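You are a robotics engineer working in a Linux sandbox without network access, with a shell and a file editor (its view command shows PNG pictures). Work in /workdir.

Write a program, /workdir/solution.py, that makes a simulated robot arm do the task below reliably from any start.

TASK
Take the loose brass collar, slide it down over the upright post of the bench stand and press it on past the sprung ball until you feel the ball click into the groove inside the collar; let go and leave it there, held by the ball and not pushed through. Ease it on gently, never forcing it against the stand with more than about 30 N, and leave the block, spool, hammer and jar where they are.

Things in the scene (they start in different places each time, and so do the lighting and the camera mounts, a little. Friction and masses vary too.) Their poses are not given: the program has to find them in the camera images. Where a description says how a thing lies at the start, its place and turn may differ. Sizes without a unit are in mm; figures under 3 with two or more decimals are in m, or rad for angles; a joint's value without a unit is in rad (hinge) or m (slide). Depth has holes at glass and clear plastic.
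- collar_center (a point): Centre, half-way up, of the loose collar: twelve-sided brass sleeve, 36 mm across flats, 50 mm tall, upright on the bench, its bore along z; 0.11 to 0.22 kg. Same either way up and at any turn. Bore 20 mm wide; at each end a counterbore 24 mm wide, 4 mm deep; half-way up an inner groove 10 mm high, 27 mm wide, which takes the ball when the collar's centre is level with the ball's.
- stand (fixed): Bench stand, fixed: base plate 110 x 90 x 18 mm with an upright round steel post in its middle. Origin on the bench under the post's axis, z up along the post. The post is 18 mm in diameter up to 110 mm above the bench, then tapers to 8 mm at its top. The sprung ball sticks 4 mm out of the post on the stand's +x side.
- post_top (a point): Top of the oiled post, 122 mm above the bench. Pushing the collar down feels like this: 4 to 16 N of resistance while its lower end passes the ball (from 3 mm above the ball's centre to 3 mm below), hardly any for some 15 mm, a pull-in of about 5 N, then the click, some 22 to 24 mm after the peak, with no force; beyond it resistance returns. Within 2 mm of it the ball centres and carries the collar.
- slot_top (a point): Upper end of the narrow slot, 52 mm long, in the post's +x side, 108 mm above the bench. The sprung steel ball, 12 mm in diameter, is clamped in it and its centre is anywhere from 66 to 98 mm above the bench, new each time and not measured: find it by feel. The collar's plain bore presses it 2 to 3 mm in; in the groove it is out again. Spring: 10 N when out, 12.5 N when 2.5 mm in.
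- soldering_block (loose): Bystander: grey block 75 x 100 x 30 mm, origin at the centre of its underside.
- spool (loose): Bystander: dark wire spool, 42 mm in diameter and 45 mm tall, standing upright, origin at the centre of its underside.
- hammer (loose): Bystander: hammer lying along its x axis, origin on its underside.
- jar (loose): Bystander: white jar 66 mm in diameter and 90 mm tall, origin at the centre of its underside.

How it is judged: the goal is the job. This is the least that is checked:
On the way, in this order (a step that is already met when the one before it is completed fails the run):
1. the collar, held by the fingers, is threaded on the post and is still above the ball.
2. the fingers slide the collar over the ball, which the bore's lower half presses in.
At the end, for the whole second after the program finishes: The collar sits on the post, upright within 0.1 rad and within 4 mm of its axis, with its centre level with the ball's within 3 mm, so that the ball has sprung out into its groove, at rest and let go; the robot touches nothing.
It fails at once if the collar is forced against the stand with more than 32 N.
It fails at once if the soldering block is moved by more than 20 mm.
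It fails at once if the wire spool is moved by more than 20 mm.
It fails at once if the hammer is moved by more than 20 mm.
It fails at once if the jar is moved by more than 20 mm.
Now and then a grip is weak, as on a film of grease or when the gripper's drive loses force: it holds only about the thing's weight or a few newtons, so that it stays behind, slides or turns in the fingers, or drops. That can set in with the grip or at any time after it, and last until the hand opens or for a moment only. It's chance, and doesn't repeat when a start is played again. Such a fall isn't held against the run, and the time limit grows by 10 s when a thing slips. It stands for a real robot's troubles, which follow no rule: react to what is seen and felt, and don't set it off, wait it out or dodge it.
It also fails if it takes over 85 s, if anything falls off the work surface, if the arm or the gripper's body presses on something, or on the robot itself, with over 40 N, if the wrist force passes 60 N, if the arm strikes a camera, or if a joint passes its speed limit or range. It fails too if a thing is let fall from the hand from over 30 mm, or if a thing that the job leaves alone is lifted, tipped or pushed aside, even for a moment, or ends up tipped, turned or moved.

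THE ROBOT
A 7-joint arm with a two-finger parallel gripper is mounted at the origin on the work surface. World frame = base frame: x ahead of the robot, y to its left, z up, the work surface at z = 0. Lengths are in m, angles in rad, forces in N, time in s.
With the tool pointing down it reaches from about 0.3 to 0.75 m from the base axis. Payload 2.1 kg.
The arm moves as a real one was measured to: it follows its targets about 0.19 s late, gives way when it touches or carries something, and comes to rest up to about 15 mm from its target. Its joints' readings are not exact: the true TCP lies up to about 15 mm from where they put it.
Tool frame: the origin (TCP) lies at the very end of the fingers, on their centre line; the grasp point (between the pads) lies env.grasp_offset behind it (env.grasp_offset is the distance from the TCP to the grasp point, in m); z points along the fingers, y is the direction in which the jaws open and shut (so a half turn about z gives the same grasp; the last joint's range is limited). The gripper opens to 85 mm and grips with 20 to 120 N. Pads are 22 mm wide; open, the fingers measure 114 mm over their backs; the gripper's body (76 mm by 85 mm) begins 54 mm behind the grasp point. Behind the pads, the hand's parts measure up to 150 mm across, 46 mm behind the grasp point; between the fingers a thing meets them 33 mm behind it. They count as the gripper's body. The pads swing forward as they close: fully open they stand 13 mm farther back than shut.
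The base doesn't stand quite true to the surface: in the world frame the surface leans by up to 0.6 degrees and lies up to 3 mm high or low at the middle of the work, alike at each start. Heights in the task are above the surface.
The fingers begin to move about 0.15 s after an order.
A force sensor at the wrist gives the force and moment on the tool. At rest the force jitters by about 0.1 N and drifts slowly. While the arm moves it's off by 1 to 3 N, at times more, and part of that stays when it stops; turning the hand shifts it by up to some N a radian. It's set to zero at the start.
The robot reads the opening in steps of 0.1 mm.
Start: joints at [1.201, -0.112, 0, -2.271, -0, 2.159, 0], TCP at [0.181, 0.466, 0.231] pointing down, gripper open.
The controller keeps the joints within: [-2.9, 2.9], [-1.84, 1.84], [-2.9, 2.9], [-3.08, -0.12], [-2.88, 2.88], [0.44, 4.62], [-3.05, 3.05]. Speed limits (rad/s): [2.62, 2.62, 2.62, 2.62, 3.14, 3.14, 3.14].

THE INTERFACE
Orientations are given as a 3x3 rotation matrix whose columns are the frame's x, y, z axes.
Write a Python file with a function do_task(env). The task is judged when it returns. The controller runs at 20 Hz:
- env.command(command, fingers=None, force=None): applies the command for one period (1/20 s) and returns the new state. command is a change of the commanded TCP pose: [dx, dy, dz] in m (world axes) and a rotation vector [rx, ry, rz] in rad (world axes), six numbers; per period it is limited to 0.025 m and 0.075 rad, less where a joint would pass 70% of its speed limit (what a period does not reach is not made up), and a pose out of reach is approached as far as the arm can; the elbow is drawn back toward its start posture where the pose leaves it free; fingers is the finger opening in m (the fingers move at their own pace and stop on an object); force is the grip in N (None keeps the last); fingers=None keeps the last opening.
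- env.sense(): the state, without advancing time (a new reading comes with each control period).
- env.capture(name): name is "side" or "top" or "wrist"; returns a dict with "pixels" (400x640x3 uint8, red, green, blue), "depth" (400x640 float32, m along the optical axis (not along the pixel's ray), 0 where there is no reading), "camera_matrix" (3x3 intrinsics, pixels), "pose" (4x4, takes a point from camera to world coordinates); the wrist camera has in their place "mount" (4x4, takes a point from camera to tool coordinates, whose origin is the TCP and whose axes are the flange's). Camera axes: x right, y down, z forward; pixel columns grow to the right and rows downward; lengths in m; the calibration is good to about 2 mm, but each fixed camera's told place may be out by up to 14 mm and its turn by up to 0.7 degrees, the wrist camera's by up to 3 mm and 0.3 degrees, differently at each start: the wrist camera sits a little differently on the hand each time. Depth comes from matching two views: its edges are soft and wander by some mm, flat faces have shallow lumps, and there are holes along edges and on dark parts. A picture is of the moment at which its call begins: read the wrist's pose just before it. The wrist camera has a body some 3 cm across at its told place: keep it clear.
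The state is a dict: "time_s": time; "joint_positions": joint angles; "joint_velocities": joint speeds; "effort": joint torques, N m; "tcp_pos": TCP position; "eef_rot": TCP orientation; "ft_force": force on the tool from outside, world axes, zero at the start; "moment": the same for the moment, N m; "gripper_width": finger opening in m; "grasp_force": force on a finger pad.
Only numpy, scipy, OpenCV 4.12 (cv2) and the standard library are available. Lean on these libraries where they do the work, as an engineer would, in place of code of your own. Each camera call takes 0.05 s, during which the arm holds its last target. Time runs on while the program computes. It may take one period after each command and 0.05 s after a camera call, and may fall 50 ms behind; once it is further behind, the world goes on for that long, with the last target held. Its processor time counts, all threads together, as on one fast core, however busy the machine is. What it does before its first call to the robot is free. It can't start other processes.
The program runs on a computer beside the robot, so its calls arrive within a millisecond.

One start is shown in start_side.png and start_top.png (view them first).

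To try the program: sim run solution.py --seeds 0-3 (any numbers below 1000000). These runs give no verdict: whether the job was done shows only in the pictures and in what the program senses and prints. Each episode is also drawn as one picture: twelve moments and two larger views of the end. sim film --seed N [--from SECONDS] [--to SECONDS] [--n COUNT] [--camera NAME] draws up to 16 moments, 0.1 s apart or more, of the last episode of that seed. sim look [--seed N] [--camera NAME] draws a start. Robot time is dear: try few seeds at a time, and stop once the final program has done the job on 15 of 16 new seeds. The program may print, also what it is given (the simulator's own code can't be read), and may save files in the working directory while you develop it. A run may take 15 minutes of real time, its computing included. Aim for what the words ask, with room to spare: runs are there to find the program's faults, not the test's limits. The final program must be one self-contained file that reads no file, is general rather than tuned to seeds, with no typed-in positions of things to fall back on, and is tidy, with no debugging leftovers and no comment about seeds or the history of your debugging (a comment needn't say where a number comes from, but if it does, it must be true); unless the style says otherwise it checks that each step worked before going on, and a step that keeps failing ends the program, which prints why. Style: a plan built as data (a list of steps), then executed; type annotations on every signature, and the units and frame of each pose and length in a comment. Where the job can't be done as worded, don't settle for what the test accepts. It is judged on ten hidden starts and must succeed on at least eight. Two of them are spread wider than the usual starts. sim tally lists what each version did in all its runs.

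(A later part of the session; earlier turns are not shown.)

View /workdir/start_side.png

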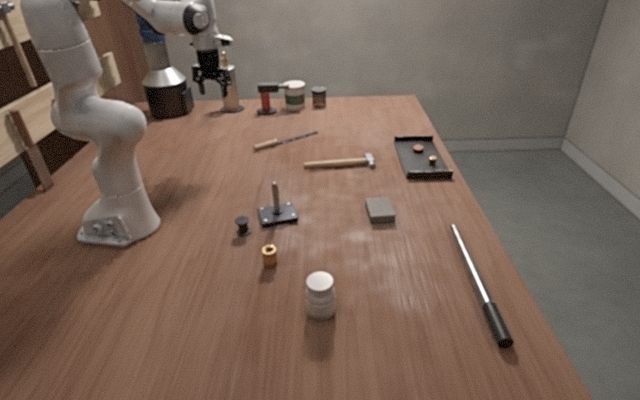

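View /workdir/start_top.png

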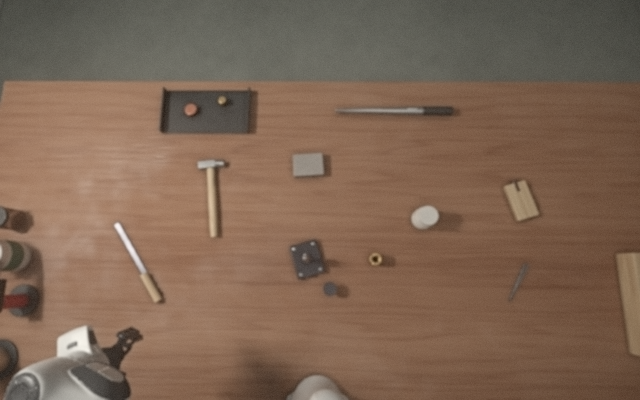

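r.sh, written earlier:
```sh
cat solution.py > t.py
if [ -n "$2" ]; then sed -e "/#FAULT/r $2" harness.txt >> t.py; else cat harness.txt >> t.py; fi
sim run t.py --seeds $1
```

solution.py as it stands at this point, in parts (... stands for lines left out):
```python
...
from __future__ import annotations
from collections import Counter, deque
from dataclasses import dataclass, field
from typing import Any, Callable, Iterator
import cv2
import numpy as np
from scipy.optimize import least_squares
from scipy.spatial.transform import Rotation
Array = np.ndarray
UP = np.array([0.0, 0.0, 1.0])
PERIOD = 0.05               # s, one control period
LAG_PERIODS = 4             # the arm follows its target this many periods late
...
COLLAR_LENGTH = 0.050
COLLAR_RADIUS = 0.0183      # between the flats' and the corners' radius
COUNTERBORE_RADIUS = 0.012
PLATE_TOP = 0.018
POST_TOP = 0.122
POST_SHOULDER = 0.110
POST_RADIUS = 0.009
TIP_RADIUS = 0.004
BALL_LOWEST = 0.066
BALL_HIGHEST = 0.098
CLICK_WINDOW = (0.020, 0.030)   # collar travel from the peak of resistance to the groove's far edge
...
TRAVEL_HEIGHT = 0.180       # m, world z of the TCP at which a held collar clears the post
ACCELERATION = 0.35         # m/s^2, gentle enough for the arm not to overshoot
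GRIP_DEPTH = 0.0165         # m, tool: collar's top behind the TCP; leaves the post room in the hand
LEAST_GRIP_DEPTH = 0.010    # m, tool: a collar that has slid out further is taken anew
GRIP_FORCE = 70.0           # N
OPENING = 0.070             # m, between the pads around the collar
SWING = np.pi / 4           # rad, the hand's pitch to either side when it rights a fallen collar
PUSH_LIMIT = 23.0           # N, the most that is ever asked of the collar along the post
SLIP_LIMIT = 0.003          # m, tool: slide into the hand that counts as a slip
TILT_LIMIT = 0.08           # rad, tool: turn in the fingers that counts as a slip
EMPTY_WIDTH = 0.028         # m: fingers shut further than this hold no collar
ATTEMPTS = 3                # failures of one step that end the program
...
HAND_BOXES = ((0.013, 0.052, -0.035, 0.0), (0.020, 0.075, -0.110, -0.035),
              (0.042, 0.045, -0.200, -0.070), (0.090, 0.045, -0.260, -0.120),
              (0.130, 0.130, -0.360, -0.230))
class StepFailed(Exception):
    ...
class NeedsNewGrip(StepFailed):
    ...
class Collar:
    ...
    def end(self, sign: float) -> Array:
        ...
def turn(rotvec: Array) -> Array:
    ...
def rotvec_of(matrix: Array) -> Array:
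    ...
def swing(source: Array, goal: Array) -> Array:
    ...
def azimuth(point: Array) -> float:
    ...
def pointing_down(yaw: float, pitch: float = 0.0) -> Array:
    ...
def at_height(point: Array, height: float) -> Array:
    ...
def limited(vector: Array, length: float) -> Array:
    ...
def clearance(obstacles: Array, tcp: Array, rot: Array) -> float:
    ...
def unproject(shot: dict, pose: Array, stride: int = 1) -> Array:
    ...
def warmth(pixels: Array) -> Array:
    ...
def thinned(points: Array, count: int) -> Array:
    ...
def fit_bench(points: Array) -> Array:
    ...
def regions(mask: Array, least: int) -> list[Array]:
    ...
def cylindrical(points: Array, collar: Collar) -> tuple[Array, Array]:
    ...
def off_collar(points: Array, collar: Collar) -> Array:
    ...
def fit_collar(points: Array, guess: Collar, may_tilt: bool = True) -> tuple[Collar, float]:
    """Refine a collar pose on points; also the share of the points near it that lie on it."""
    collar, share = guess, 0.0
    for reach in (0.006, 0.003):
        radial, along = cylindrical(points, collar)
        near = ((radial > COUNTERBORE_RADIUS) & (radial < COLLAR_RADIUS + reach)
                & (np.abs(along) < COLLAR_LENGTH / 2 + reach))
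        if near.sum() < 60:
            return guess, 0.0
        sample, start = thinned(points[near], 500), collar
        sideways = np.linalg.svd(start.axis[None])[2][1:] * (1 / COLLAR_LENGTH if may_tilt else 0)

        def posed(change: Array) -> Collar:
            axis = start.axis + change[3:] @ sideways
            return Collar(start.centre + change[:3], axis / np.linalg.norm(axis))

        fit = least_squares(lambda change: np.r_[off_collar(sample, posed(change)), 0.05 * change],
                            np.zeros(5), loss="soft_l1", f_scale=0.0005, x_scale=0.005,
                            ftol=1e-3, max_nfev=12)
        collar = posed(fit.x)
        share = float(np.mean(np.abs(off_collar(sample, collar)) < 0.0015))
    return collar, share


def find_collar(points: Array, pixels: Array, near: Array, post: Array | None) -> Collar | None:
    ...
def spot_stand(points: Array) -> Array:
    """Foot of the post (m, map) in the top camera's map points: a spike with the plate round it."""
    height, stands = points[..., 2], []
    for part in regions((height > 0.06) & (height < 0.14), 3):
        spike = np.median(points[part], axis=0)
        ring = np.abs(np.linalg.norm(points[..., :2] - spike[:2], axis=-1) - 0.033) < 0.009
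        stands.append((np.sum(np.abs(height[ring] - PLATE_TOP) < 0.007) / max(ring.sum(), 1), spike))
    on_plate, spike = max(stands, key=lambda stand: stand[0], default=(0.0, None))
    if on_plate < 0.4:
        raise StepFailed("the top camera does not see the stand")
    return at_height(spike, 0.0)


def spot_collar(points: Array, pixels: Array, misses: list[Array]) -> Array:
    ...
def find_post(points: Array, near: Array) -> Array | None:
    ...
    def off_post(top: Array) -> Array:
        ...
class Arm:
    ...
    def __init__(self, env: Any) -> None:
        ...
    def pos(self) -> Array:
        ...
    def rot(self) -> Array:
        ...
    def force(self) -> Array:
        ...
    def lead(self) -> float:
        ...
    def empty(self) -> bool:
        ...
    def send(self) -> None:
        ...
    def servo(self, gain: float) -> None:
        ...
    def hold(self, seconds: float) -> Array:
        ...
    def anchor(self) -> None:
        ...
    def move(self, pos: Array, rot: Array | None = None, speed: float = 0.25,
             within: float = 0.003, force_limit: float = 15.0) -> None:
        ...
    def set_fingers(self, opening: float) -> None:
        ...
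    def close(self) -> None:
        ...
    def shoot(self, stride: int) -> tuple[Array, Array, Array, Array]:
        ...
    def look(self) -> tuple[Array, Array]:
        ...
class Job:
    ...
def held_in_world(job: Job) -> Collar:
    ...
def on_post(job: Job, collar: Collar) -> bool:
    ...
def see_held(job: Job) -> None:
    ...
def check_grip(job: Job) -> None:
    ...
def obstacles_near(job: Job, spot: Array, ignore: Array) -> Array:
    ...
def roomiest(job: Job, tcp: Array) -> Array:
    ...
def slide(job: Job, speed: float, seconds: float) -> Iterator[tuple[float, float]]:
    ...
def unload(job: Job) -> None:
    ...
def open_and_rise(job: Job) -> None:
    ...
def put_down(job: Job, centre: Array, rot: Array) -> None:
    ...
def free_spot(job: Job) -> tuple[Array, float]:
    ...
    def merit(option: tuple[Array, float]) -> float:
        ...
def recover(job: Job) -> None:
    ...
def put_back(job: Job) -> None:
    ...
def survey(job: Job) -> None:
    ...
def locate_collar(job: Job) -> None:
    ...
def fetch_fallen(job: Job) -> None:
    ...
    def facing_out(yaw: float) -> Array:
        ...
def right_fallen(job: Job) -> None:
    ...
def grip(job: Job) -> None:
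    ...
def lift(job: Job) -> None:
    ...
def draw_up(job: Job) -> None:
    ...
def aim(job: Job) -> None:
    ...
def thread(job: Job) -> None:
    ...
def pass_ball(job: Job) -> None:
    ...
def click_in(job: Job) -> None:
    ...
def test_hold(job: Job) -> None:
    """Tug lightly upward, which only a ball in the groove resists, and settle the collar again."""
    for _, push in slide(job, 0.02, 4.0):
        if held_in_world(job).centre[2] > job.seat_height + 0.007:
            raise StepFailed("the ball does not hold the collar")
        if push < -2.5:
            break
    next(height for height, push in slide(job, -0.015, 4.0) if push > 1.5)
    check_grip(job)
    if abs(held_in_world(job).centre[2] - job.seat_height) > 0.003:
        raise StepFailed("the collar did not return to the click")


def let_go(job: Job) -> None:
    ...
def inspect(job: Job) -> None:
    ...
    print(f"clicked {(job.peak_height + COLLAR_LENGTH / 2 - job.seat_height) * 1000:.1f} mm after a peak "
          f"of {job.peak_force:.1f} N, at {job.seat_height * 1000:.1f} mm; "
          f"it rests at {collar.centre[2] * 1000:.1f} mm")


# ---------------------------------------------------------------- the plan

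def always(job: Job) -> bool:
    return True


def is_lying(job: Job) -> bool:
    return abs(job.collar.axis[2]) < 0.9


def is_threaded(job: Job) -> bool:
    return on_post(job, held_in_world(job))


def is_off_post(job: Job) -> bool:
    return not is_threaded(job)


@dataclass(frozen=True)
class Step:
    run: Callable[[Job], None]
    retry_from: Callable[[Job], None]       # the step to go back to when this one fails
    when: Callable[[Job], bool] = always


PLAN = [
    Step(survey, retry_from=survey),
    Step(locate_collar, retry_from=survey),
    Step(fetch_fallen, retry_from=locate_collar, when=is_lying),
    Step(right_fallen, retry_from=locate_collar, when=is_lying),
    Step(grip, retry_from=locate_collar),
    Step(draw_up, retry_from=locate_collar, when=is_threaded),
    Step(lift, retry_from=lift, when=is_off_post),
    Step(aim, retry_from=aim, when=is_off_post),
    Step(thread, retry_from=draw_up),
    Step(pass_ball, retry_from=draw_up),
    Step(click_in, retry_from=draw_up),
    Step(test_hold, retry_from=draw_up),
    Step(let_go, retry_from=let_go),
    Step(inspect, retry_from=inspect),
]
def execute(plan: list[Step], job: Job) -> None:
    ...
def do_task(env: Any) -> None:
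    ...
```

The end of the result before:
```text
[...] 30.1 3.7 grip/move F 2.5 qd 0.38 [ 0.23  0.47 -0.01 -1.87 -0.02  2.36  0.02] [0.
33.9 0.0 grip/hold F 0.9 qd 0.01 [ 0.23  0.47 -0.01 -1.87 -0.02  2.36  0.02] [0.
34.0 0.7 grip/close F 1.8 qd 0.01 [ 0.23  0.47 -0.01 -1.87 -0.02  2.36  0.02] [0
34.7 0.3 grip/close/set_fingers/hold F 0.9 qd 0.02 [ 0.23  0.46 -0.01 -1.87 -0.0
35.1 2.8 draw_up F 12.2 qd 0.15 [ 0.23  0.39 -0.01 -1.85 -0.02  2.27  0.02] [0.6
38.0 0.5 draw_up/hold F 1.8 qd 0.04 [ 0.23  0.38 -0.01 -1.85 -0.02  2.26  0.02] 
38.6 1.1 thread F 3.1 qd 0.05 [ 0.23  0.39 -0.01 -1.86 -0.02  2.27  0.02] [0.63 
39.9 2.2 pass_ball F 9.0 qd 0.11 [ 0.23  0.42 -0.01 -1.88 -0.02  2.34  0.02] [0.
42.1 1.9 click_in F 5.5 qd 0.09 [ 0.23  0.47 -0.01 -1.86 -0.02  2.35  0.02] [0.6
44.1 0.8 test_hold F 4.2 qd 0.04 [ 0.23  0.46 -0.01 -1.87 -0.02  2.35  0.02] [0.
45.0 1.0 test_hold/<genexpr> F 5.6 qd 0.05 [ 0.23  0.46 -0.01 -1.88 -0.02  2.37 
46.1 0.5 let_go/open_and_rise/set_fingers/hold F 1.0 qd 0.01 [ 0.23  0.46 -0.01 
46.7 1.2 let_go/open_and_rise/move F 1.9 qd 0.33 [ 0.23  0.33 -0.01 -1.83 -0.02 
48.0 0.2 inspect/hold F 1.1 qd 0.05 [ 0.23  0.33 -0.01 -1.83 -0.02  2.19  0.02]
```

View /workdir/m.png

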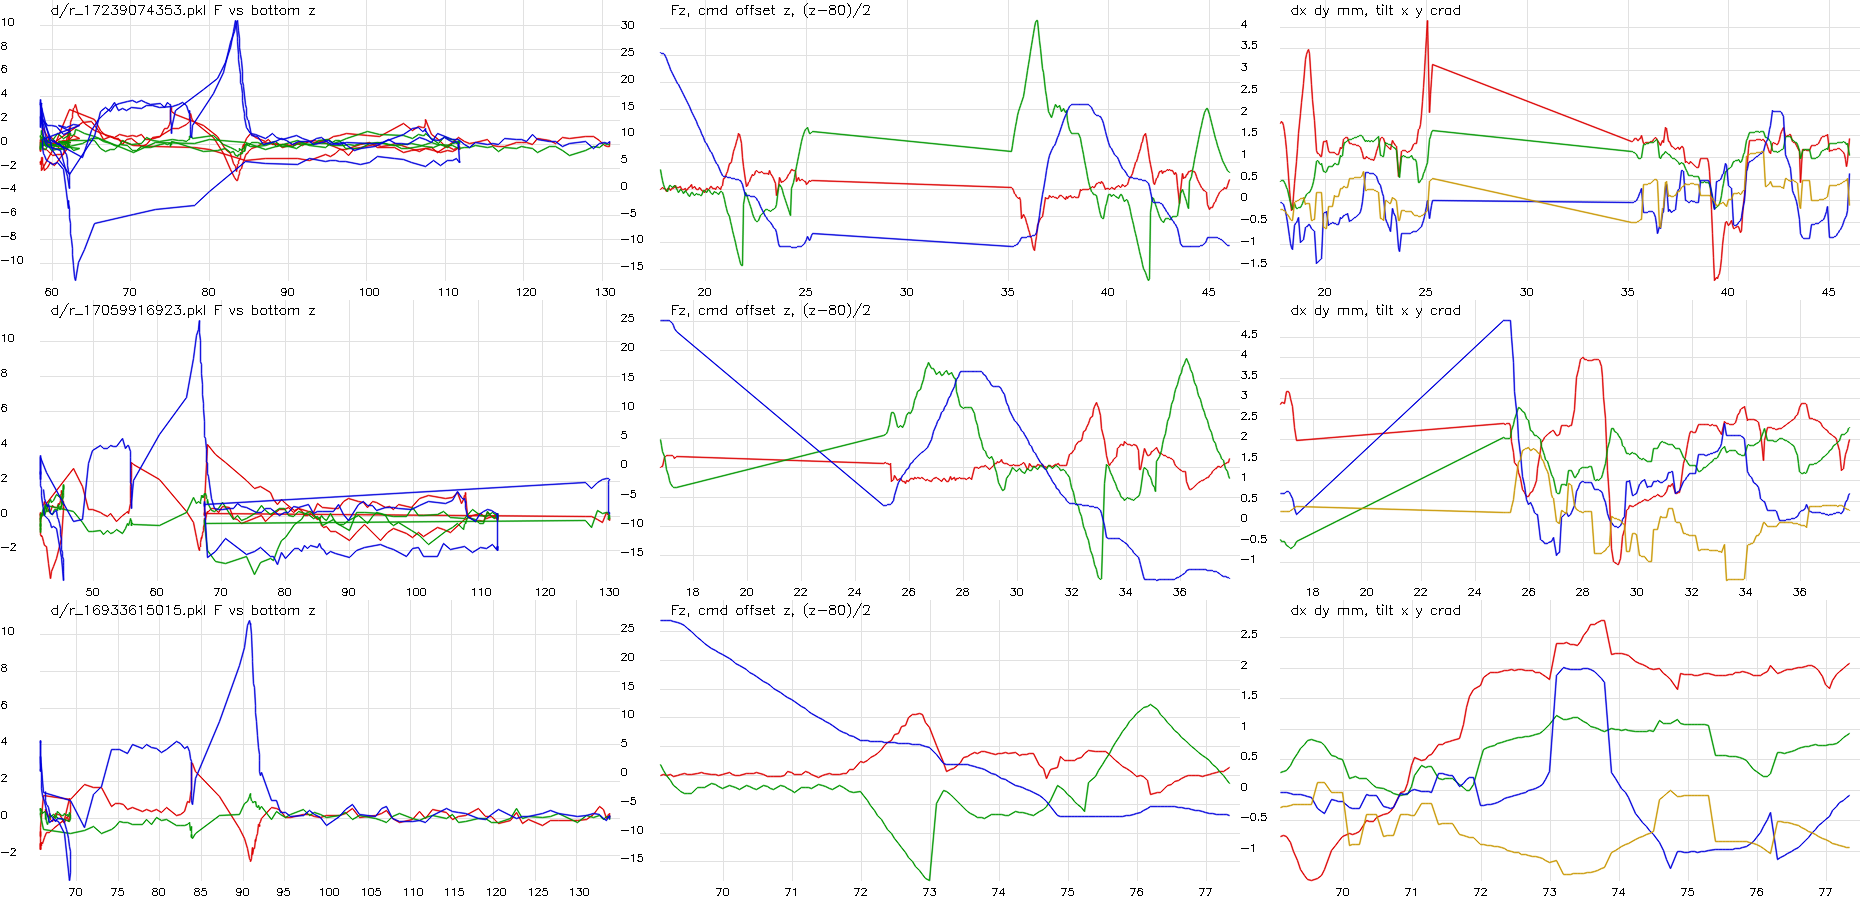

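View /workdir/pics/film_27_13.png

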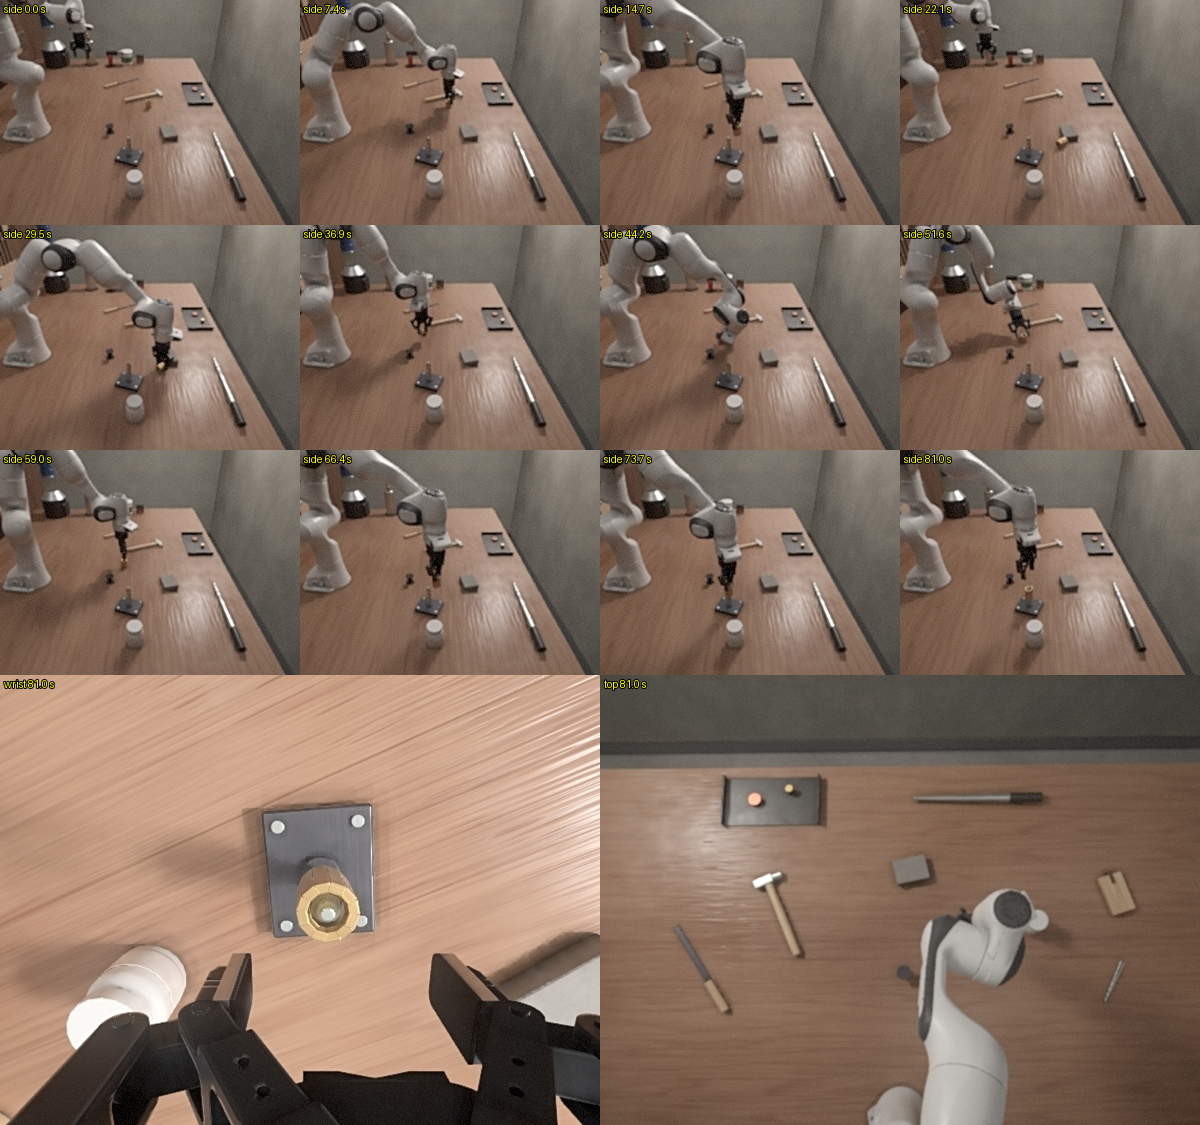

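```bash
cd /workdir; for n in 5 10; do cat > fH$n <<E
def _fault(s,f,F,names,job):
    if 'thread' in names and 'x' not in s.mem:
        s.mem['x']=1;job.arm.goal_pos=job.arm.goal_pos+np.array([0,$n/1000,0])
    return f,F
E
done; bash r.sh 18 fH5; bash r.sh 19 fH10; cat solution.py | sed -n '1,60p;/^class Arm/,$p' | head -420
```

```text
seed 18: ran (29.87 s, 0.17 s of it while the program computed)
  peaks (forces smoothed over 0.04 s; joint_speed as a share of its limit): {'wrist_N': 9.3, 'joint_speed': 0.21}
  printed:
    clicked 24.8 mm after a peak of 10.7 N, at 87.4 mm; it rests at 88.0 mm
    done at 28.5 s
    LOG /workdir/d/r_17329924814.pkl
seed 18 drawn, picture: /workdir/pics/film_31_18.png
1 run
seed 19: ran (46.78 s, 0.38 s of it while the program computed)
  peaks (forces smoothed over 0.04 s; joint_speed as a share of its limit): {'wrist_N': 10.35, 'joint_speed': 0.15}
  printed:
    10.2 s, lift: the collar slipped: it is 3.8 mm deep in the fingers and turned by 0.01 rad
    while putting the collar down: the collar has left the fingers
    27.7 s, thread: the collar caught on the post's tip
    clicked 24.8 mm after a peak of 11.7 N, at 77.9 mm; it rests at 78.4 mm
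    done at 45.4 s
    LOG /workdir/d/r_17453262244.pkl
seed 19 drawn, picture: /workdir/pics/film_32_19.png
1 run
"""Press the brass collar down the stand's post until the sprung ball clicks into its groove.

Units are m, rad, N and s throughout. Frames:
  world  the base frame, levelled with the wrist camera so that the bench is z = 0 under the hand;
  tool   origin at the TCP, z along the fingers, y along the jaws' travel;
  map    the base frame as the top camera sees it (out by up to some cm), z above the bench.
"""
from __future__ import annotations

from collections import Counter, deque
from dataclasses import dataclass, field
from typing import Any, Callable, Iterator

import cv2
import numpy as np
from scipy.optimize import least_squares
from scipy.spatial.transform import Rotation

Array = np.ndarray
UP = np.array([0.0, 0.0, 1.0])
PERIOD = 0.05               # s, one control period
LAG_PERIODS = 4             # the arm follows its target this many periods late

# The parts (m; heights above the bench).
COLLAR_LENGTH = 0.050
COLLAR_RADIUS = 0.0183      # between the flats' and the corners' radius
COUNTERBORE_RADIUS = 0.012
PLATE_TOP = 0.018
POST_TOP = 0.122
POST_SHOULDER = 0.110
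POST_RADIUS = 0.009
TIP_RADIUS = 0.004
BALL_LOWEST = 0.066
BALL_HIGHEST = 0.098
CLICK_WINDOW = (0.020, 0.030)   # collar travel from the peak of resistance to the groove's far edge

# The handling.
TRAVEL_HEIGHT = 0.180       # m, world z of the TCP at which a held collar clears the post
ACCELERATION = 0.35         # m/s^2, gentle enough for the arm not to overshoot
GRIP_DEPTH = 0.0165         # m, tool: collar's top behind the TCP; leaves the post room in the hand
LEAST_GRIP_DEPTH = 0.010    # m, tool: a collar that has slid out further is taken anew
GRIP_FORCE = 70.0           # N
OPENING = 0.070             # m, between the pads around the collar
SWING = np.pi / 4           # rad, the hand's pitch to either side when it rights a fallen collar
PUSH_LIMIT = 23.0           # N, the most that is ever asked of the collar along the post
SLIP_LIMIT = 0.003          # m, tool: slide into the hand that counts as a slip
TILT_LIMIT = 0.08           # rad, tool: turn in the fingers that counts as a slip
EMPTY_WIDTH = 0.028         # m: fingers shut further than this hold no collar
ATTEMPTS = 3                # failures of one step that end the program

# Boxes around the open hand and the wrist (m, tool): half size in x, half size in y, from z, to z.
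HAND_BOXES = ((0.013, 0.052, -0.035, 0.0), (0.020, 0.075, -0.110, -0.035),
              (0.042, 0.045, -0.200, -0.070), (0.090, 0.045, -0.260, -0.120),
              (0.130, 0.130, -0.360, -0.230))


class StepFailed(Exception):
    """A step's check did not hold."""


class Arm:
    """Servoes the soft, sticky arm onto world poses by biasing its commanded pose."""

    def __init__(self, env: Any) -> None:
        self.env = env
        self.state = env.sense()
        self.level = np.eye(3)                      # turns the reported orientation into world
        self.bench_z = 0.0                          # m, reported z of the bench under the hand
        self.sent_pos = self.pos                    # m, world: the commanded pose
        self.sent_rot = self.rot
        self.goal_pos = self.pos                    # m, world: the wanted pose
        self.goal_rot = self.rot
        self.bias_pos = np.zeros(3)                 # m, world: commanded less wanted
        self.bias_rot = np.zeros(3)                 # rad, world
        self.history: deque = deque([(self.pos, self.rot)] * LAG_PERIODS, maxlen=LAG_PERIODS)
        self.fingers: float | None = None           # m, ordered opening

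    @property
    def pos(self) -> Array:
        """TCP position (m, world)."""
        return self.state["tcp_pos"] - UP * self.bench_z

    @property
    def rot(self) -> Array:
        """Tool orientation (world)."""
        return self.level @ self.state["eef_rot"]

    @property
    def force(self) -> Array:
        """Force on the tool (N, world), with the sensor's offset."""
        return np.array(self.state["ft_force"])

    @property
    def lead(self) -> float:
        """How far (m, world z) the command is above the TCP; the arm pushes by this spring."""
        return float(self.sent_pos[2] - self.pos[2])

    @property
    def empty(self) -> bool:
        """Whether the fingers have shut on nothing."""
        return self.state["gripper_width"] < EMPTY_WIDTH

    def send(self) -> None:
        """Command the wanted pose plus the bias for one period."""
        shift = limited(self.goal_pos + self.bias_pos - self.sent_pos, 0.024)
        spin = limited(rotvec_of(turn(self.bias_rot) @ self.goal_rot @ self.sent_rot.T), 0.07)
        self.sent_pos, self.sent_rot = self.sent_pos + shift, turn(spin) @ self.sent_rot
        self.history.append((self.goal_pos, self.goal_rot))
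        self.state = self.env.command(np.r_[shift, self.level.T @ spin], self.fingers, GRIP_FORCE)

    def servo(self, gain: float) -> None:
        """One period in free space, working off the error from where the arm should be by now."""
        pos, rot = self.history[0]
        self.bias_pos = limited(self.bias_pos + gain * limited(pos - self.pos, 0.006), 0.06)
        self.bias_rot = limited(self.bias_rot + gain * limited(rotvec_of(rot @ self.rot.T), 0.02), 0.4)
        self.send()

    def hold(self, seconds: float) -> Array:
        """Keep the command as it is; the mean force meanwhile (N, world)."""
        forces = []
        for _ in range(round(seconds / PERIOD)):
            self.send()
            forces.append(self.force)
        return np.mean(forces, axis=0)

    def anchor(self) -> None:
        """Take the present pose as the wanted one, leaving the command as it is."""
        self.goal_pos, self.goal_rot = self.pos, self.rot
        self.bias_pos = self.sent_pos - self.pos
        self.bias_rot = rotvec_of(self.sent_rot @ self.rot.T)
        self.history.extend([(self.pos, self.rot)] * LAG_PERIODS)

    def move(self, pos: Array, rot: Array | None = None, speed: float = 0.25,
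             within: float = 0.003, force_limit: float = 15.0) -> None:
        """Go round the base to a pose (m, world) at a mean `speed` (m/s), to `within` m of it."""
        rot = self.goal_rot if rot is None else rot
        ends = np.array([[np.hypot(*p[:2]), azimuth(p), p[2]] for p in (self.goal_pos, pos)])
        first = turn(-UP * ends[0, 1]) @ self.goal_rot
        spin = rotvec_of(turn(-UP * ends[1, 1]) @ rot @ first.T)
        angle = np.linalg.norm(spin * [1.5, 1.5, 1.0]) + abs(ends[1, 1] - ends[0, 1])
        distance = np.linalg.norm(pos - self.goal_pos)
        count = int(max(distance / speed, np.pi * np.sqrt(distance / (2 * ACCELERATION)),
                        angle / 0.85, 0.4) / PERIOD)
        force_before, close = self.force, 0
        for i in range(1, count + 50):
            share = (1 - np.cos(np.pi * min(i / count, 1.0))) / 2
            radius, bearing, height = ends[0] + share * (ends[1] - ends[0])
            self.goal_pos = turn(UP * bearing) @ [radius, 0.0, height]
            self.goal_rot = turn(UP * bearing) @ turn(share * spin) @ first
            self.servo(0.16 if i > count else 0.08)
            if np.linalg.norm(self.force - force_before) > force_limit:
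                self.goal_pos, self.goal_rot = self.pos, self.rot
                self.hold(0.2)
                raise StepFailed("the hand met something on its way")
            if self.empty and self.fingers == 0.0:
                raise NeedsNewGrip("the collar has left the fingers")
            error = max(np.linalg.norm(pos - self.pos), 0.2 * np.linalg.norm(rotvec_of(rot @ self.rot.T)))
            close = close + 1 if i > count and error < within else 0
            if close >= 3:
                return
        if error > within + 0.004:
            raise StepFailed(f"the arm stopped {error * 1000:.0f} mm from its goal")

    def set_fingers(self, opening: float) -> None:
        """Order an opening (m) and wait until the fingers rest."""
        self.fingers = opening
        self.hold(0.3)
        for _ in range(30):
            before = self.state["gripper_width"]
            self.hold(0.1)
            if abs(self.state["gripper_width"] - before) < 0.0003:
                return

    def close(self) -> None:
        """Shut the fingers on the collar, slowly enough not to knock it."""
        for opening in np.arange(self.state["gripper_width"], EMPTY_WIDTH, -0.003):
            self.fingers = float(opening)
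            self.send()
        self.set_fingers(0.0)

    def shoot(self, stride: int) -> tuple[Array, Array, Array, Array]:
        """A wrist picture: points (m, tool), pixels, and the TCP's world pose at that moment."""
        self.state = self.env.sense()
        pos, rot = self.pos, self.rot
        shot = self.env.capture("wrist")
        self.state = self.env.sense()
        return unproject(shot, shot["mount"], stride), shot["pixels"][::stride, ::stride], pos, rot

    def look(self) -> tuple[Array, Array]:
        """Level the world frame on the bench; points (m, world) beyond the fingertips, and pixels."""
        local, pixels, pos, rot = self.shoot(1)
        local[local[..., 2] < 0.004] = np.nan
        slope_x, slope_y, offset = fit_bench(local[::4, ::4] @ rot.T + UP * pos[2])
        tilt = swing(np.array([-slope_x, -slope_y, 1.0]), UP)
        self.level = tilt @ self.level
        self.bench_z += offset
        self.sent_pos, self.sent_rot = self.sent_pos - UP * offset, tilt @ self.sent_rot
        self.goal_pos, self.goal_rot = self.goal_pos - UP * offset, tilt @ self.goal_rot
        self.history.extend([(self.goal_pos, self.goal_rot)] * LAG_PERIODS)
        return local @ (tilt @ rot).T + pos - UP * offset, pixels


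# ---------------------------------------------------------------- what the steps share

@dataclass
class Job:
    """What is known of the scene and of how far the work has come."""
    arm: Arm
    home: Array                             # m, world: TCP out of the top camera's way
    obstacles: Array = field(default_factory=lambda: np.zeros((0, 3)))   # m, map
    map_shift: Array = field(default_factory=lambda: np.zeros(3))        # m, world less map
    stand_on_map: Array | None = None       # m, map
    collar_on_map: Array | None = None      # m, map: where to look for the collar
    misses: list[Array] = field(default_factory=list)                    # m, map: it was not there
    post: Array | None = None               # m, world: the post's top
    collar: Collar | None = None            # world: as last seen out of the hand
    held: Collar | None = None              # tool: in the fingers, its axis toward their tips
    grip_depth: float = 0.0                 # m, tool: the least seen in this grip, as GRIP_DEPTH
    grip_axis: Array | None = None          # tool: the collar's axis when it was taken
    rest_force: Array | None = None         # N, world: the reading with the collar hanging free
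    peak_force: float = 0.0                 # N, the ball's greatest resistance
    peak_height: float = 0.0                # m, world z of the collar's lower end at that peak
    seat_height: float = 0.0                # m, world z of the collar's centre in the click


def held_in_world(job: Job) -> Collar:
    """The held collar's world pose, its axis pointing away from the hand."""
    return Collar(job.arm.pos + job.arm.rot @ job.held.centre, job.arm.rot @ job.held.axis)


def on_post(job: Job, collar: Collar) -> bool:
    """Whether a collar (world) is round the post."""
    return (job.post is not None and np.linalg.norm((collar.centre - job.post)[:2]) < 0.010
            and collar.centre[2] - COLLAR_LENGTH / 2 < POST_TOP - 0.007)


def see_held(job: Job) -> None:
    """Measure the collar's pose in the fingers anew."""
    if job.arm.empty:
        raise NeedsNewGrip("the collar has left the fingers")
    local = job.arm.shoot(2)[0]
    local = local[(np.abs(local[..., 0]) < 0.04) & (np.abs(local[..., 2]) < 0.052)
                  & (np.abs(local[..., 1] - job.held.centre[1]) < 0.015)]
    radial, along = cylindrical(local, job.held)
    rim = along[(radial > COUNTERBORE_RADIUS + 0.001) & (radial < COLLAR_RADIUS - 0.001)]
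    if len(rim) < 20:
        raise NeedsNewGrip("the collar is not seen in the fingers")
    slid = np.percentile(rim, 35) + COLLAR_LENGTH / 2
    seen, share = fit_collar(local, Collar(job.held.centre + slid * job.held.axis, job.held.axis))
    if share < 0.5:
        raise NeedsNewGrip("the collar sits askew in the fingers")
    job.held = seen


def check_grip(job: Job) -> None:
    """Look at the held collar, and fail if it has turned, slid into the hand or nearly out of it."""
    see_held(job)
    depth, tilt = -job.held.end(-1)[2], np.linalg.norm(job.held.axis - job.grip_axis)
    if not LEAST_GRIP_DEPTH < depth < job.grip_depth + SLIP_LIMIT or tilt > TILT_LIMIT:
        raise NeedsNewGrip(f"the collar slipped: it is {depth * 1000:.1f} mm deep in the fingers "
                           f"and turned by {tilt:.2f} rad")
    job.grip_depth = min(job.grip_depth, depth)


def obstacles_near(job: Job, spot: Array, ignore: Array) -> Array:
    """Mapped points (m, world) about `spot`, but for the thing at `ignore` (m, world)."""
    points = job.obstacles + job.map_shift
    return thinned(points[(np.linalg.norm((points - ignore)[:, :2], axis=1) > 0.035)
                          & (np.linalg.norm((points - spot)[:, :2], axis=1) < 0.3)], 1200)


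def roomiest(job: Job, tcp: Array) -> Array:
    """The downward world orientation that leaves the hand room round the thing at `tcp` (m, world)."""
    others = obstacles_near(job, tcp, tcp)
    turns = np.radians(np.arange(-84, 85, 12))
    merit = [min(clearance(others, tcp, pointing_down(azimuth(tcp) + a)), 0.03) - 0.004 * abs(a)
             for a in turns]
    return pointing_down(azimuth(tcp) + turns[np.argmax(merit)])


def slide(job: Job, speed: float, seconds: float) -> Iterator[tuple[float, float]]:
    """Move the held collar along the post at `speed` (m/s, up), giving way sideways.

    Yields each period the height of its lower end (m, world) and the upward force on it (N).
    """
    arm = job.arm
    checked_at = arm.pos[2]
    for _ in range(round(seconds / PERIOD)):
        force, height = arm.force - job.rest_force, held_in_world(job).end(1)[2]
        if abs(force[2]) > PUSH_LIMIT or np.linalg.norm(force[:2]) > 12.0:
            raise StepFailed(f"the collar binds, with {np.linalg.norm(force):.0f} N")
        yield height, force[2]
        if height > POST_SHOULDER:
            arm.bias_pos[:2] += 0.06 * (arm.goal_pos - arm.pos)[:2]
        arm.bias_pos[:2] += 0.0002 * force[:2]
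        arm.bias_rot += 0.1 * rotvec_of(arm.goal_rot @ arm.rot.T)
        arm.goal_pos = arm.goal_pos + UP * speed * PERIOD
        arm.send()
        if abs(arm.pos[2] - checked_at) > 0.003:
            check_grip(job)
            checked_at = arm.pos[2]
    raise StepFailed("the collar does not move along the post")


def unload(job: Job) -> None:
    """Give way until the held collar presses on nothing."""
    arm = job.arm
    for _ in range(25):
        force = arm.force - job.rest_force
        if np.linalg.norm(force) < 0.8:
            break
        arm.bias_pos += 0.0003 * force
        arm.send()
    arm.anchor()


def open_and_rise(job: Job) -> None:
    """Let go and withdraw upward."""
    arm = job.arm
    arm.set_fingers(OPENING)
    job.held = None
    arm.anchor()
    arm.move(at_height(arm.pos, max(TRAVEL_HEIGHT, arm.pos[2])), speed=0.08, within=0.008)


def put_down(job: Job, centre: Array, rot: Array) -> None:
    """Bring the held collar's centre gently down to `centre` (m, world), the hand turned to `rot`."""
    arm = job.arm
    tcp = centre - rot @ job.held.centre
    if np.linalg.norm((tcp - arm.pos)[:2]) > 0.03:
        arm.move(at_height(arm.pos, TRAVEL_HEIGHT), within=0.01)
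        arm.move(at_height(tcp, TRAVEL_HEIGHT), rot, within=0.008)
    if arm.pos[2] > tcp[2] + 0.02:
        arm.move(tcp + UP * 0.012, rot, within=0.005)
    arm.move(tcp, rot, speed=0.015)


def free_spot(job: Job) -> tuple[Array, float]:
    """A place on the bench (m, world) with room to swing the hand, and the hand's yaw there (rad)."""
    here = at_height(job.collar.centre, 0.0)
    others = thinned(job.obstacles, 500) + job.map_shift

    def merit(option: tuple[Array, float]) -> float:
        spot, yaw = option
        room = min(clearance(others, spot + UP * 0.012, pointing_down(yaw, pitch))
                   for pitch in (-SWING, 0.0, SWING))
        room = min(room, np.linalg.norm((others - spot)[:, :2], axis=1).min(initial=1.0) - 0.05)
        return min(room, 0.03) - 0.04 * np.linalg.norm(spot - here)

    # The swing is mostly sideways: pitched far outward, the wrist would be singular.
    return max(((turn(UP * bearing) @ [radius, 0.0, 0.0], bearing + side)
                for bearing in np.linspace(-0.6, 0.6, 13) for radius in (0.48, 0.52, 0.56, 0.6)
                for side in (-1.4, 1.4)), key=merit)


def recover(job: Job) -> None:
    """Free the hand without dropping the collar, and note where to look for the collar next."""
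    arm = job.arm
    if job.held is not None:
        job.grip_depth, job.grip_axis = -job.held.end(-1)[2], job.held.axis
        try:
            if not arm.empty and on_post(job, held_in_world(job)):
                unload(job)
                next(height for height, push in slide(job, -0.02, 7.0) if push > 2.5)
            elif not arm.empty:
                put_back(job)
        except StepFailed as failure:
            print(f"while putting the collar down: {failure}")
        job.collar_on_map = at_height(held_in_world(job).centre - job.map_shift, 0.0)
    open_and_rise(job)


def put_back(job: Job) -> None:
    """Put a collar that is off the post down where it was taken, or else in a free place."""
    arm, centre = job.arm, job.collar.centre
    if on_post(job, job.collar):
        centre = free_spot(job)[0] + UP * COLLAR_LENGTH / 2
    axis = arm.rot @ job.held.axis
    rot = swing(axis, -UP) @ arm.rot if abs(job.held.axis[2]) > 0.9 else arm.goal_rot
    put_down(job, centre, rot)


# ---------------------------------------------------------------- the steps

def survey(job: Job) -> None:
    """Map the bench with the top camera: the stand, the collar and whatever stands about."""
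    if np.linalg.norm(job.arm.pos - job.home) > 0.02:
        job.arm.move(job.home, pointing_down(azimuth(job.home)), speed=0.35, within=0.015)
    shot = job.arm.env.capture("top")
    points = unproject(shot, shot["pose"])
    radius = np.linalg.norm(points[..., :2], axis=-1)
    points[~((radius > 0.22) & (radius < 0.84) & (points[..., 0] > 0.15))] = np.nan
    plane = fit_bench(points)
    points[..., 2] -= points[..., :2] @ plane[:2] + plane[2]
    height = points[..., 2]
    job.stand_on_map = spot_stand(points)
    job.collar_on_map = spot_collar(points, shot["pixels"], job.misses)
    job.obstacles = points[(height > 0.012) & (height < 0.14)
                           & (np.linalg.norm(points[..., :2] - job.collar_on_map[:2], axis=-1) > 0.035)]


def locate_collar(job: Job) -> None:
    """Measure the loose collar with the wrist camera."""
    arm, guess = job.arm, job.collar_on_map + job.map_shift
    arm.fingers = OPENING
    arm.move(at_height(guess, TRAVEL_HEIGHT), roomiest(job, at_height(guess, 0.033)),
             speed=0.3, within=0.005)
    points, pixels = arm.look()
    post = job.post if job.post is not None else find_post(points, job.stand_on_map + job.map_shift)
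    collar = find_collar(points, pixels, guess, post)
    if collar is None:
        job.misses.append(job.collar_on_map)
        raise StepFailed("the wrist camera does not see the collar")
    if job.collar is None:
        job.map_shift = at_height(collar.centre - job.collar_on_map, 0.0)
    job.collar = collar


def fetch_fallen(job: Job) -> None:
    """Take a fallen collar by its sides or its ends, and lay it where there is room to right it."""
```

```bash
cd /workdir; python3 - <<'E'
s=open('solution.py').read()
def rep(a,b,n=1):
    global s
    assert s.count(a)==n,(a,s.count(a))
    s=s.replace(a,b)
rep("within: float = 0.003, force_limit: float = 15.0)","within: float = 0.003)")
rep("> force_limit:","> BUMP_LIMIT:")
rep("SLIP_LIMIT = ","BUMP_LIMIT = 15.0           # N, change of force that stops a free move\nSLIP_LIMIT = ")
rep("# m/s^2, gentle enough for the arm not to overshoot","# m/s^2, the most in a free move")
rep("# N, the most that is ever asked of the collar along the post","# N, force along the post at which sliding stops")
rep('''def obstacles_near(job: Job, spot: Array, ignore: Array) -> Array:
    """Mapped points (m, world) about `spot`, but for the thing at `ignore` (m, world)."""
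    points = job.obstacles + job.map_shift
    return thinned(points[(np.linalg.norm((points - ignore)[:, :2], axis=1) > 0.035)
                          & (np.linalg.norm((points - spot)[:, :2], axis=1) < 0.3)], 1200)
''','''def obstacles_near(job: Job, spot: Array) -> Array:
    """Mapped points (m, world) about `spot` (m, world), but for the thing that stands there."""
    points = job.obstacles + job.map_shift
    away = np.linalg.norm((points - spot)[:, :2], axis=1)
    return thinned(points[(away > 0.035) & (away < 0.3)], 1200)
''')
rep("obstacles_near(job, tcp, tcp)","obstacles_near(job, tcp)",2)
rep('''def unload(''','''def lower_until_borne(job: Job) -> None:
    """Slide the held collar down the post until something lightly bears it."""
    for _, push in slide(job, -0.015, 9.0):
        if push > 2.0:
            return


def unload(''')
rep("next(height for height, push in slide(job, -0.02, 7.0) if push > 2.5)","lower_until_borne(job)")
rep("next(height for height, push in slide(job, -0.015, 4.0) if push > 1.5)","lower_until_borne(job)")
rep("key=lambda stand: stand[0]","key=itemgetter(0)")
rep("from typing","from operator import itemgetter\nfrom typing")
rep('''        fit = least_squares(lambda change: np.r_[off_collar(sample, posed(change)), 0.05 * change],
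                            np.zeros(5), loss="soft_l1", f_scale=0.0005, x_scale=0.005,
                            ftol=1e-3, max_nfev=12)
''','''        def misfit(change: Array) -> Array:
            return np.r_[off_collar(sample, posed(change)), 0.05 * change]

        fit = least_squares(misfit, np.zeros(5), loss="soft_l1", f_scale=0.0005, x_scale=0.005,
                            ftol=1e-3, max_nfev=12)
''')
rep('''def always(job: Job) -> bool:
''','''def always(job: Job) -> bool:
    """The condition of a step that is never skipped."""
''')
rep('''def is_lying(job: Job) -> bool:
''','''def is_lying(job: Job) -> bool:
    """Whether the collar was last seen on its side."""
''')
rep('''def is_threaded(job: Job) -> bool:
''','''def is_threaded(job: Job) -> bool:
    """Whether the held collar is round the post."""
''')
rep('''def is_off_post(job: Job) -> bool:
''','''def is_off_post(job: Job) -> bool:
    """Whether the held collar has yet to be brought to the post."""
''')
rep('''class Step:
''','''class Step:
    """A line of the plan. After a slip the plan always resumes at locate_collar."""
''')
rep("  map    the base frame as the top camera sees it (out by up to some cm), z above the bench.\n",
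"  map    the base frame as the top camera sees it (out by up to some cm), z above the bench.\nBare lengths in the steps are in m, world, unless they are applied to `job.held` (tool).\n")
open('solution.py','w').write(s)
E
grep -n lambda solution.py; sed -n '/^def fetch_fallen/,$p' solution.py; sim run solution.py --seeds 100-105
```

```text
445:    obstacles: Array = field(default_factory=lambda: np.zeros((0, 3)))   # m, map
446:    map_shift: Array = field(default_factory=lambda: np.zeros(3))        # m, world less map
def fetch_fallen(job: Job) -> None:
    """Take a fallen collar by its sides or its ends, and lay it where there is room to right it."""
    arm, collar = job.arm, job.collar
    tcp = collar.centre - UP * 0.009
    others = obstacles_near(job, tcp)
    others = others[others[:, 2] > tcp[2] - 0.004]

    def facing_out(yaw: float) -> Array:
        return pointing_down(azimuth(tcp) + (yaw - azimuth(tcp) + np.pi / 2) % np.pi - np.pi / 2)

    by_sides, by_ends = (facing_out(azimuth(collar.axis) + extra) for extra in (0.0, np.pi / 2))
    room_sides, room_ends = clearance(others, tcp, by_sides), clearance(others, tcp, by_ends)
    if max(room_sides, room_ends) == 0.0:
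        raise StepFailed("there is no room for the fingers beside the fallen collar")
    rot = by_sides if room_sides >= min(room_ends, 0.008) else by_ends
    spot, yaw = free_spot(job)
    arm.move(tcp + UP * 0.05, rot, within=0.004)
    arm.move(tcp, speed=0.05, within=0.002)
    job.held = Collar(rot.T @ (collar.centre - tcp), rot.T @ collar.axis)
    arm.close()
    job.collar = Collar(spot + UP * COLLAR_RADIUS, pointing_down(yaw)[:, 0])
    if rot is by_ends:
        yaw -= np.copysign(np.pi / 2, yaw - azimuth(spot))
    arm.move(at_height(tcp, TRAVEL_HEIGHT), within=0.01)
    put_down(job, job.collar.centre, pointing_down(yaw))
    arm.set_fingers(OPENING)
    job.held = None
    job.collar_on_map = spot - job.map_shift


def right_fallen(job: Job) -> None:
    """Take the laid collar with the hand aslant, and swing the hand over so that the collar stands."""
    arm, centre = job.arm, job.collar.centre
    yaw = azimuth(job.collar.axis)
    before, after = pointing_down(yaw, -SWING), pointing_down(yaw, SWING)
    arm.move(centre + UP * 0.03, within=0.006)
    arm.move(centre + UP * 0.03, before, within=0.004)
    job.held = Collar(-UP * 0.004, after.T @ -UP)
    arm.move(centre - before @ job.held.centre, speed=0.05, within=0.002)
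    arm.close()
    arm.move(centre + UP * 0.03, within=0.008)
    arm.move(centre + UP * 0.03, after, within=0.004)
    put_down(job, at_height(centre, COLLAR_LENGTH / 2), after)
    open_and_rise(job)
    locate_collar(job)
    if is_lying(job):
        raise StepFailed("the collar fell over again")


def grip(job: Job) -> None:
    """Take the standing collar by its upper end, following its lean."""
    arm, collar = job.arm, job.collar
    upward = collar.axis * np.sign(collar.axis[2])
    tcp = collar.centre + upward * (COLLAR_LENGTH / 2 - GRIP_DEPTH)
    above = max(tcp[2] + 0.035, POST_TOP + 0.01 if on_post(job, collar) else 0.0)
    arm.move(at_height(tcp, above), swing(UP, upward) @ roomiest(job, tcp), within=0.004)
    arm.move(tcp, speed=0.05, within=0.0015)
    job.rest_force = arm.hold(0.1)
    job.held = Collar(UP * (COLLAR_LENGTH / 2 - GRIP_DEPTH), UP)
    arm.close()
    see_held(job)
    job.grip_depth, job.grip_axis = -job.held.end(-1)[2], job.held.axis
    if abs(job.grip_depth - GRIP_DEPTH) > 0.005:
        raise NeedsNewGrip("the fingers took the collar too high or too low")


def lift(job: Job) -> None:
    """Raise the collar off the bench, checking that it comes along."""
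    arm = job.arm
    arm.move(arm.goal_pos + UP * 0.015, within=0.008)
    check_grip(job)
    if arm.state["grasp_force"] < GRIP_FORCE / 4:
        raise NeedsNewGrip("the fingers have lost their force")
    arm.move(at_height(arm.goal_pos, TRAVEL_HEIGHT), within=0.01)
    check_grip(job)


def draw_up(job: Job) -> None:
    """Draw a collar that is already on the post back up, clear of the ball."""
    arm = job.arm
    unload(job)
    arm.goal_rot = swing(held_in_world(job).axis, -UP) @ arm.rot
    free_lead = arm.lead
    for height, _ in slide(job, 0.025, 8.0):
        if height > POST_SHOULDER - 0.002:
            break
    arm.goal_pos = arm.goal_pos - UP * max(arm.lead - free_lead - 0.008, 0.0)
    arm.hold(0.4)
    job.rest_force = at_height(job.rest_force, arm.hold(0.2)[2])
    arm.anchor()
    check_grip(job)


def aim(job: Job) -> None:
    """See the post and the held collar from one spot, and bring the collar just over the post."""
    arm = job.arm
    guess = job.stand_on_map + job.map_shift if job.post is None else job.post
    rot = roomiest(job, at_height(guess, 0.07))
    if arm.pos[2] < TRAVEL_HEIGHT - 0.012:
        arm.move(at_height(arm.pos, TRAVEL_HEIGHT), speed=0.05, within=0.008)
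    arm.move(at_height(guess, TRAVEL_HEIGHT) + 0.04 * rot[:, 0], rot, within=0.005)
    post = find_post(arm.look()[0], guess)
    if post is None:
        raise StepFailed("the wrist camera does not see the post")
    job.post = post
    check_grip(job)
    rot = swing(rot @ job.held.axis, -UP) @ rot
    arm.move(post + UP * 0.010 - rot @ job.held.end(1), rot, within=0.0015)
    job.rest_force = arm.hold(0.2)
    check_grip(job)


def thread(job: Job) -> None:
    """Lower the collar over the post's tip until the post fills the mouth of the bore."""
    for height, push in slide(job, -0.02, 4.0):
        if push > 7.0:
            raise StepFailed("the collar caught on the post's tip")
        if height < BALL_HIGHEST + 0.007:
            break
    if not on_post(job, held_in_world(job)):
        raise StepFailed("the collar went beside the post")


def pass_ball(job: Job) -> None:
    """Press on until the ball's resistance has peaked, then let the arm's spring off at once."""
    arm = job.arm
    job.peak_force, free_lead = 0.0, arm.lead
    for height, push in slide(job, -0.018, 8.0):
        if push > job.peak_force:
            job.peak_force, job.peak_height = push, height
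        if job.peak_force > 3.3 and push < 0.75 * job.peak_force and height < job.peak_height - 0.0015:
            break
        if push < 1.5:
            free_lead = arm.lead
        if height < BALL_LOWEST - 0.010:
            raise StepFailed("the ball was not felt")
    arm.goal_pos = arm.goal_pos + UP * 0.75 * max(free_lead - arm.lead, 0.0)
    arm.send()
    check_grip(job)


def click_in(job: Job) -> None:
    """Ease on through the pull-in until the groove's far edge stops the collar."""
    recent: deque = deque(maxlen=6)
    for height, push in slide(job, -0.012, 8.0):
        recent.append(height)
        travel = job.peak_height - height
        if travel > CLICK_WINDOW[1]:
            raise StepFailed("no click where the groove should be")
        if travel > CLICK_WINDOW[0] and np.ptp(recent) < 0.0007 and push > max(0.3 * job.peak_force, 2.5):
            break
    job.arm.goal_pos = job.arm.goal_pos + UP * 0.005
    job.arm.send()
    check_grip(job)
    job.seat_height = held_in_world(job).centre[2]
    if not BALL_LOWEST - 0.004 < job.seat_height < BALL_HIGHEST + 0.004:
        raise StepFailed("the collar stopped where the ball cannot be")


def test_hold(job: Job) -> None:
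    """Tug lightly upward, which only a ball in the groove resists, and settle the collar again."""
    for _, push in slide(job, 0.02, 4.0):
        if held_in_world(job).centre[2] > job.seat_height + 0.007:
            raise StepFailed("the ball does not hold the collar")
        if push < -2.5:
            break
    lower_until_borne(job)
    check_grip(job)
    if abs(held_in_world(job).centre[2] - job.seat_height) > 0.003:
        raise StepFailed("the collar did not return to the click")


def let_go(job: Job) -> None:
    """Open the fingers and take the hand away."""
    job.collar_on_map = at_height(job.post - job.map_shift, 0.0)
    open_and_rise(job)


def inspect(job: Job) -> None:
    """See that the collar has stayed on the post where it clicked."""
    job.arm.hold(0.3)
    collar = find_collar(*job.arm.look(), job.post, job.post)
    if collar is None:
        raise StepFailed("the wrist camera does not see the collar")
    if not on_post(job, collar) or abs(collar.centre[2] - job.seat_height) > 0.0035:
        raise NeedsNewGrip("the collar has not stayed in the click")
    print(f"clicked {(job.peak_height + COLLAR_LENGTH / 2 - job.seat_height) * 1000:.1f} mm after a peak "
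          f"of {job.peak_force:.1f} N, at {job.seat_height * 1000:.1f} mm; "
          f"it rests at {collar.centre[2] * 1000:.1f} mm")


# ---------------------------------------------------------------- the plan

def always(job: Job) -> bool:
    """The condition of a step that is never skipped."""
    return True


def is_lying(job: Job) -> bool:
    """Whether the collar was last seen on its side."""
    return abs(job.collar.axis[2]) < 0.9


def is_threaded(job: Job) -> bool:
    """Whether the held collar is round the post."""
    return on_post(job, held_in_world(job))


def is_off_post(job: Job) -> bool:
    """Whether the held collar has yet to be brought to the post."""
    return not is_threaded(job)


@dataclass(frozen=True)
class Step:
    """A line of the plan. After a slip the plan always resumes at locate_collar."""
    run: Callable[[Job], None]
    retry_from: Callable[[Job], None]       # the step to go back to when this one fails
    when: Callable[[Job], bool] = always


PLAN = [
    Step(survey, retry_from=survey),
    Step(locate_collar, retry_from=survey),
    Step(fetch_fallen, retry_from=locate_collar, when=is_lying),
    Step(right_fallen, retry_from=locate_collar, when=is_lying),
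    Step(grip, retry_from=locate_collar),
    Step(draw_up, retry_from=locate_collar, when=is_threaded),
    Step(lift, retry_from=lift, when=is_off_post),
    Step(aim, retry_from=aim, when=is_off_post),
    Step(thread, retry_from=draw_up),
    Step(pass_ball, retry_from=draw_up),
    Step(click_in, retry_from=draw_up),
    Step(test_hold, retry_from=draw_up),
    Step(let_go, retry_from=let_go),
    Step(inspect, retry_from=inspect),
]


def execute(plan: list[Step], job: Job) -> None:
    """Run the steps, going back as the plan says when one fails; raises if one keeps failing."""
    order = [step.run for step in plan]
    failures: Counter = Counter()
    index = 0
    while index < len(plan):
        step = plan[index]
        try:
            if step.when(job):
                step.run(job)
            index += 1
        except StepFailed as failure:
            print(f"{job.arm.state['time_s']:.1f} s, {step.run.__name__}: {failure}")
            failures[index] += 1
            resume = locate_collar if isinstance(failure, NeedsNewGrip) else step.retry_from
            if resume is locate_collar or failures[index] >= ATTEMPTS:
                recover(job)
            elif job.held is not None:
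                unload(job)
            if failures[index] >= ATTEMPTS:
                raise StepFailed(f"{step.run.__name__} failed {ATTEMPTS} times: {failure}") from failure
            index = order.index(resume)


def do_task(env: Any) -> None:
    """Do the job, or print why it could not be done."""
    arm = Arm(env)
    try:
        execute(PLAN, Job(arm, home=arm.pos))
        print(f"done at {arm.state['time_s']:.1f} s")
    except StepFailed as failure:
        print(f"giving up: {failure}")
seed 100: ran (31.51 s, 0.11 s of it while the program computed)
  peaks (forces smoothed over 0.04 s; joint_speed as a share of its limit): {'wrist_N': 9.02, 'joint_speed': 0.2}
  printed:
    clicked 25.2 mm after a peak of 10.7 N, at 72.6 mm; it rests at 73.3 mm
    done at 30.2 s
seed 101: ran (29.4 s, 0.2 s of it while the program computed)
  peaks (forces smoothed over 0.04 s; joint_speed as a share of its limit): {'wrist_N': 9.26, 'joint_speed': 0.14}
  printed:
    clicked 25.0 mm after a peak of 11.1 N, at 85.3 mm; it rests at 86.0 mm
    done at 28.0 s
seed 102: ran (28.84 s, 0.24 s of it while the program computed)
  peaks (forces smoothed over 0.04 s; joint_speed as a share of its limit): {'wrist_N': 9.39, 'joint_speed': 0.18}
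  printed:
    clicked 25.1 mm after a peak of 10.5 N, at 74.8 mm; it rests at 75.5 mm
    done at 27.5 s
seed 103: ran (28.78 s, 0.13 s of it while the program computed)
  peaks (forces smoothed over 0.04 s; joint_speed as a share of its limit): {'wrist_N': 9.49, 'joint_speed': 0.15}
  printed:
    clicked 25.2 mm after a peak of 10.1 N, at 87.4 mm; it rests at 88.3 mm
    done at 27.4 s
seed 104: ran (28.32 s, 0.17 s of it while the program computed)
  peaks (forces smoothed over 0.04 s; joint_speed as a share of its limit): {'wrist_N': 9.85, 'joint_speed': 0.19}
  printed:
    clicked 25.2 mm after a peak of 10.5 N, at 80.8 mm; it rests at 81.4 mm
    done at 27.0 s
seed 105: ran (29.32 s, 0.27 s of it while the program computed)
  peaks (forces smoothed over 0.04 s; joint_speed as a share of its limit): {'wrist_N': 9.31, 'joint_speed': 0.2}
  printed:
    clicked 25.1 mm after a peak of 11.0 N, at 88.0 mm; it rests at 87.9 mm
    done at 27.9 s
seed 100 drawn, picture: /workdir/pics/film_38_100.png
seed 101 drawn, picture: /workdir/pics/film_38_101.png
seed 102 drawn, picture: /workdir/pics/film_38_102.png
seed 103 drawn, picture: /workdir/pics/film_38_103.png
seed 104 drawn, picture: /workdir/pics/film_38_104.png
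seed 105 drawn, picture: /workdir/pics/film_38_105.png
6 run
```

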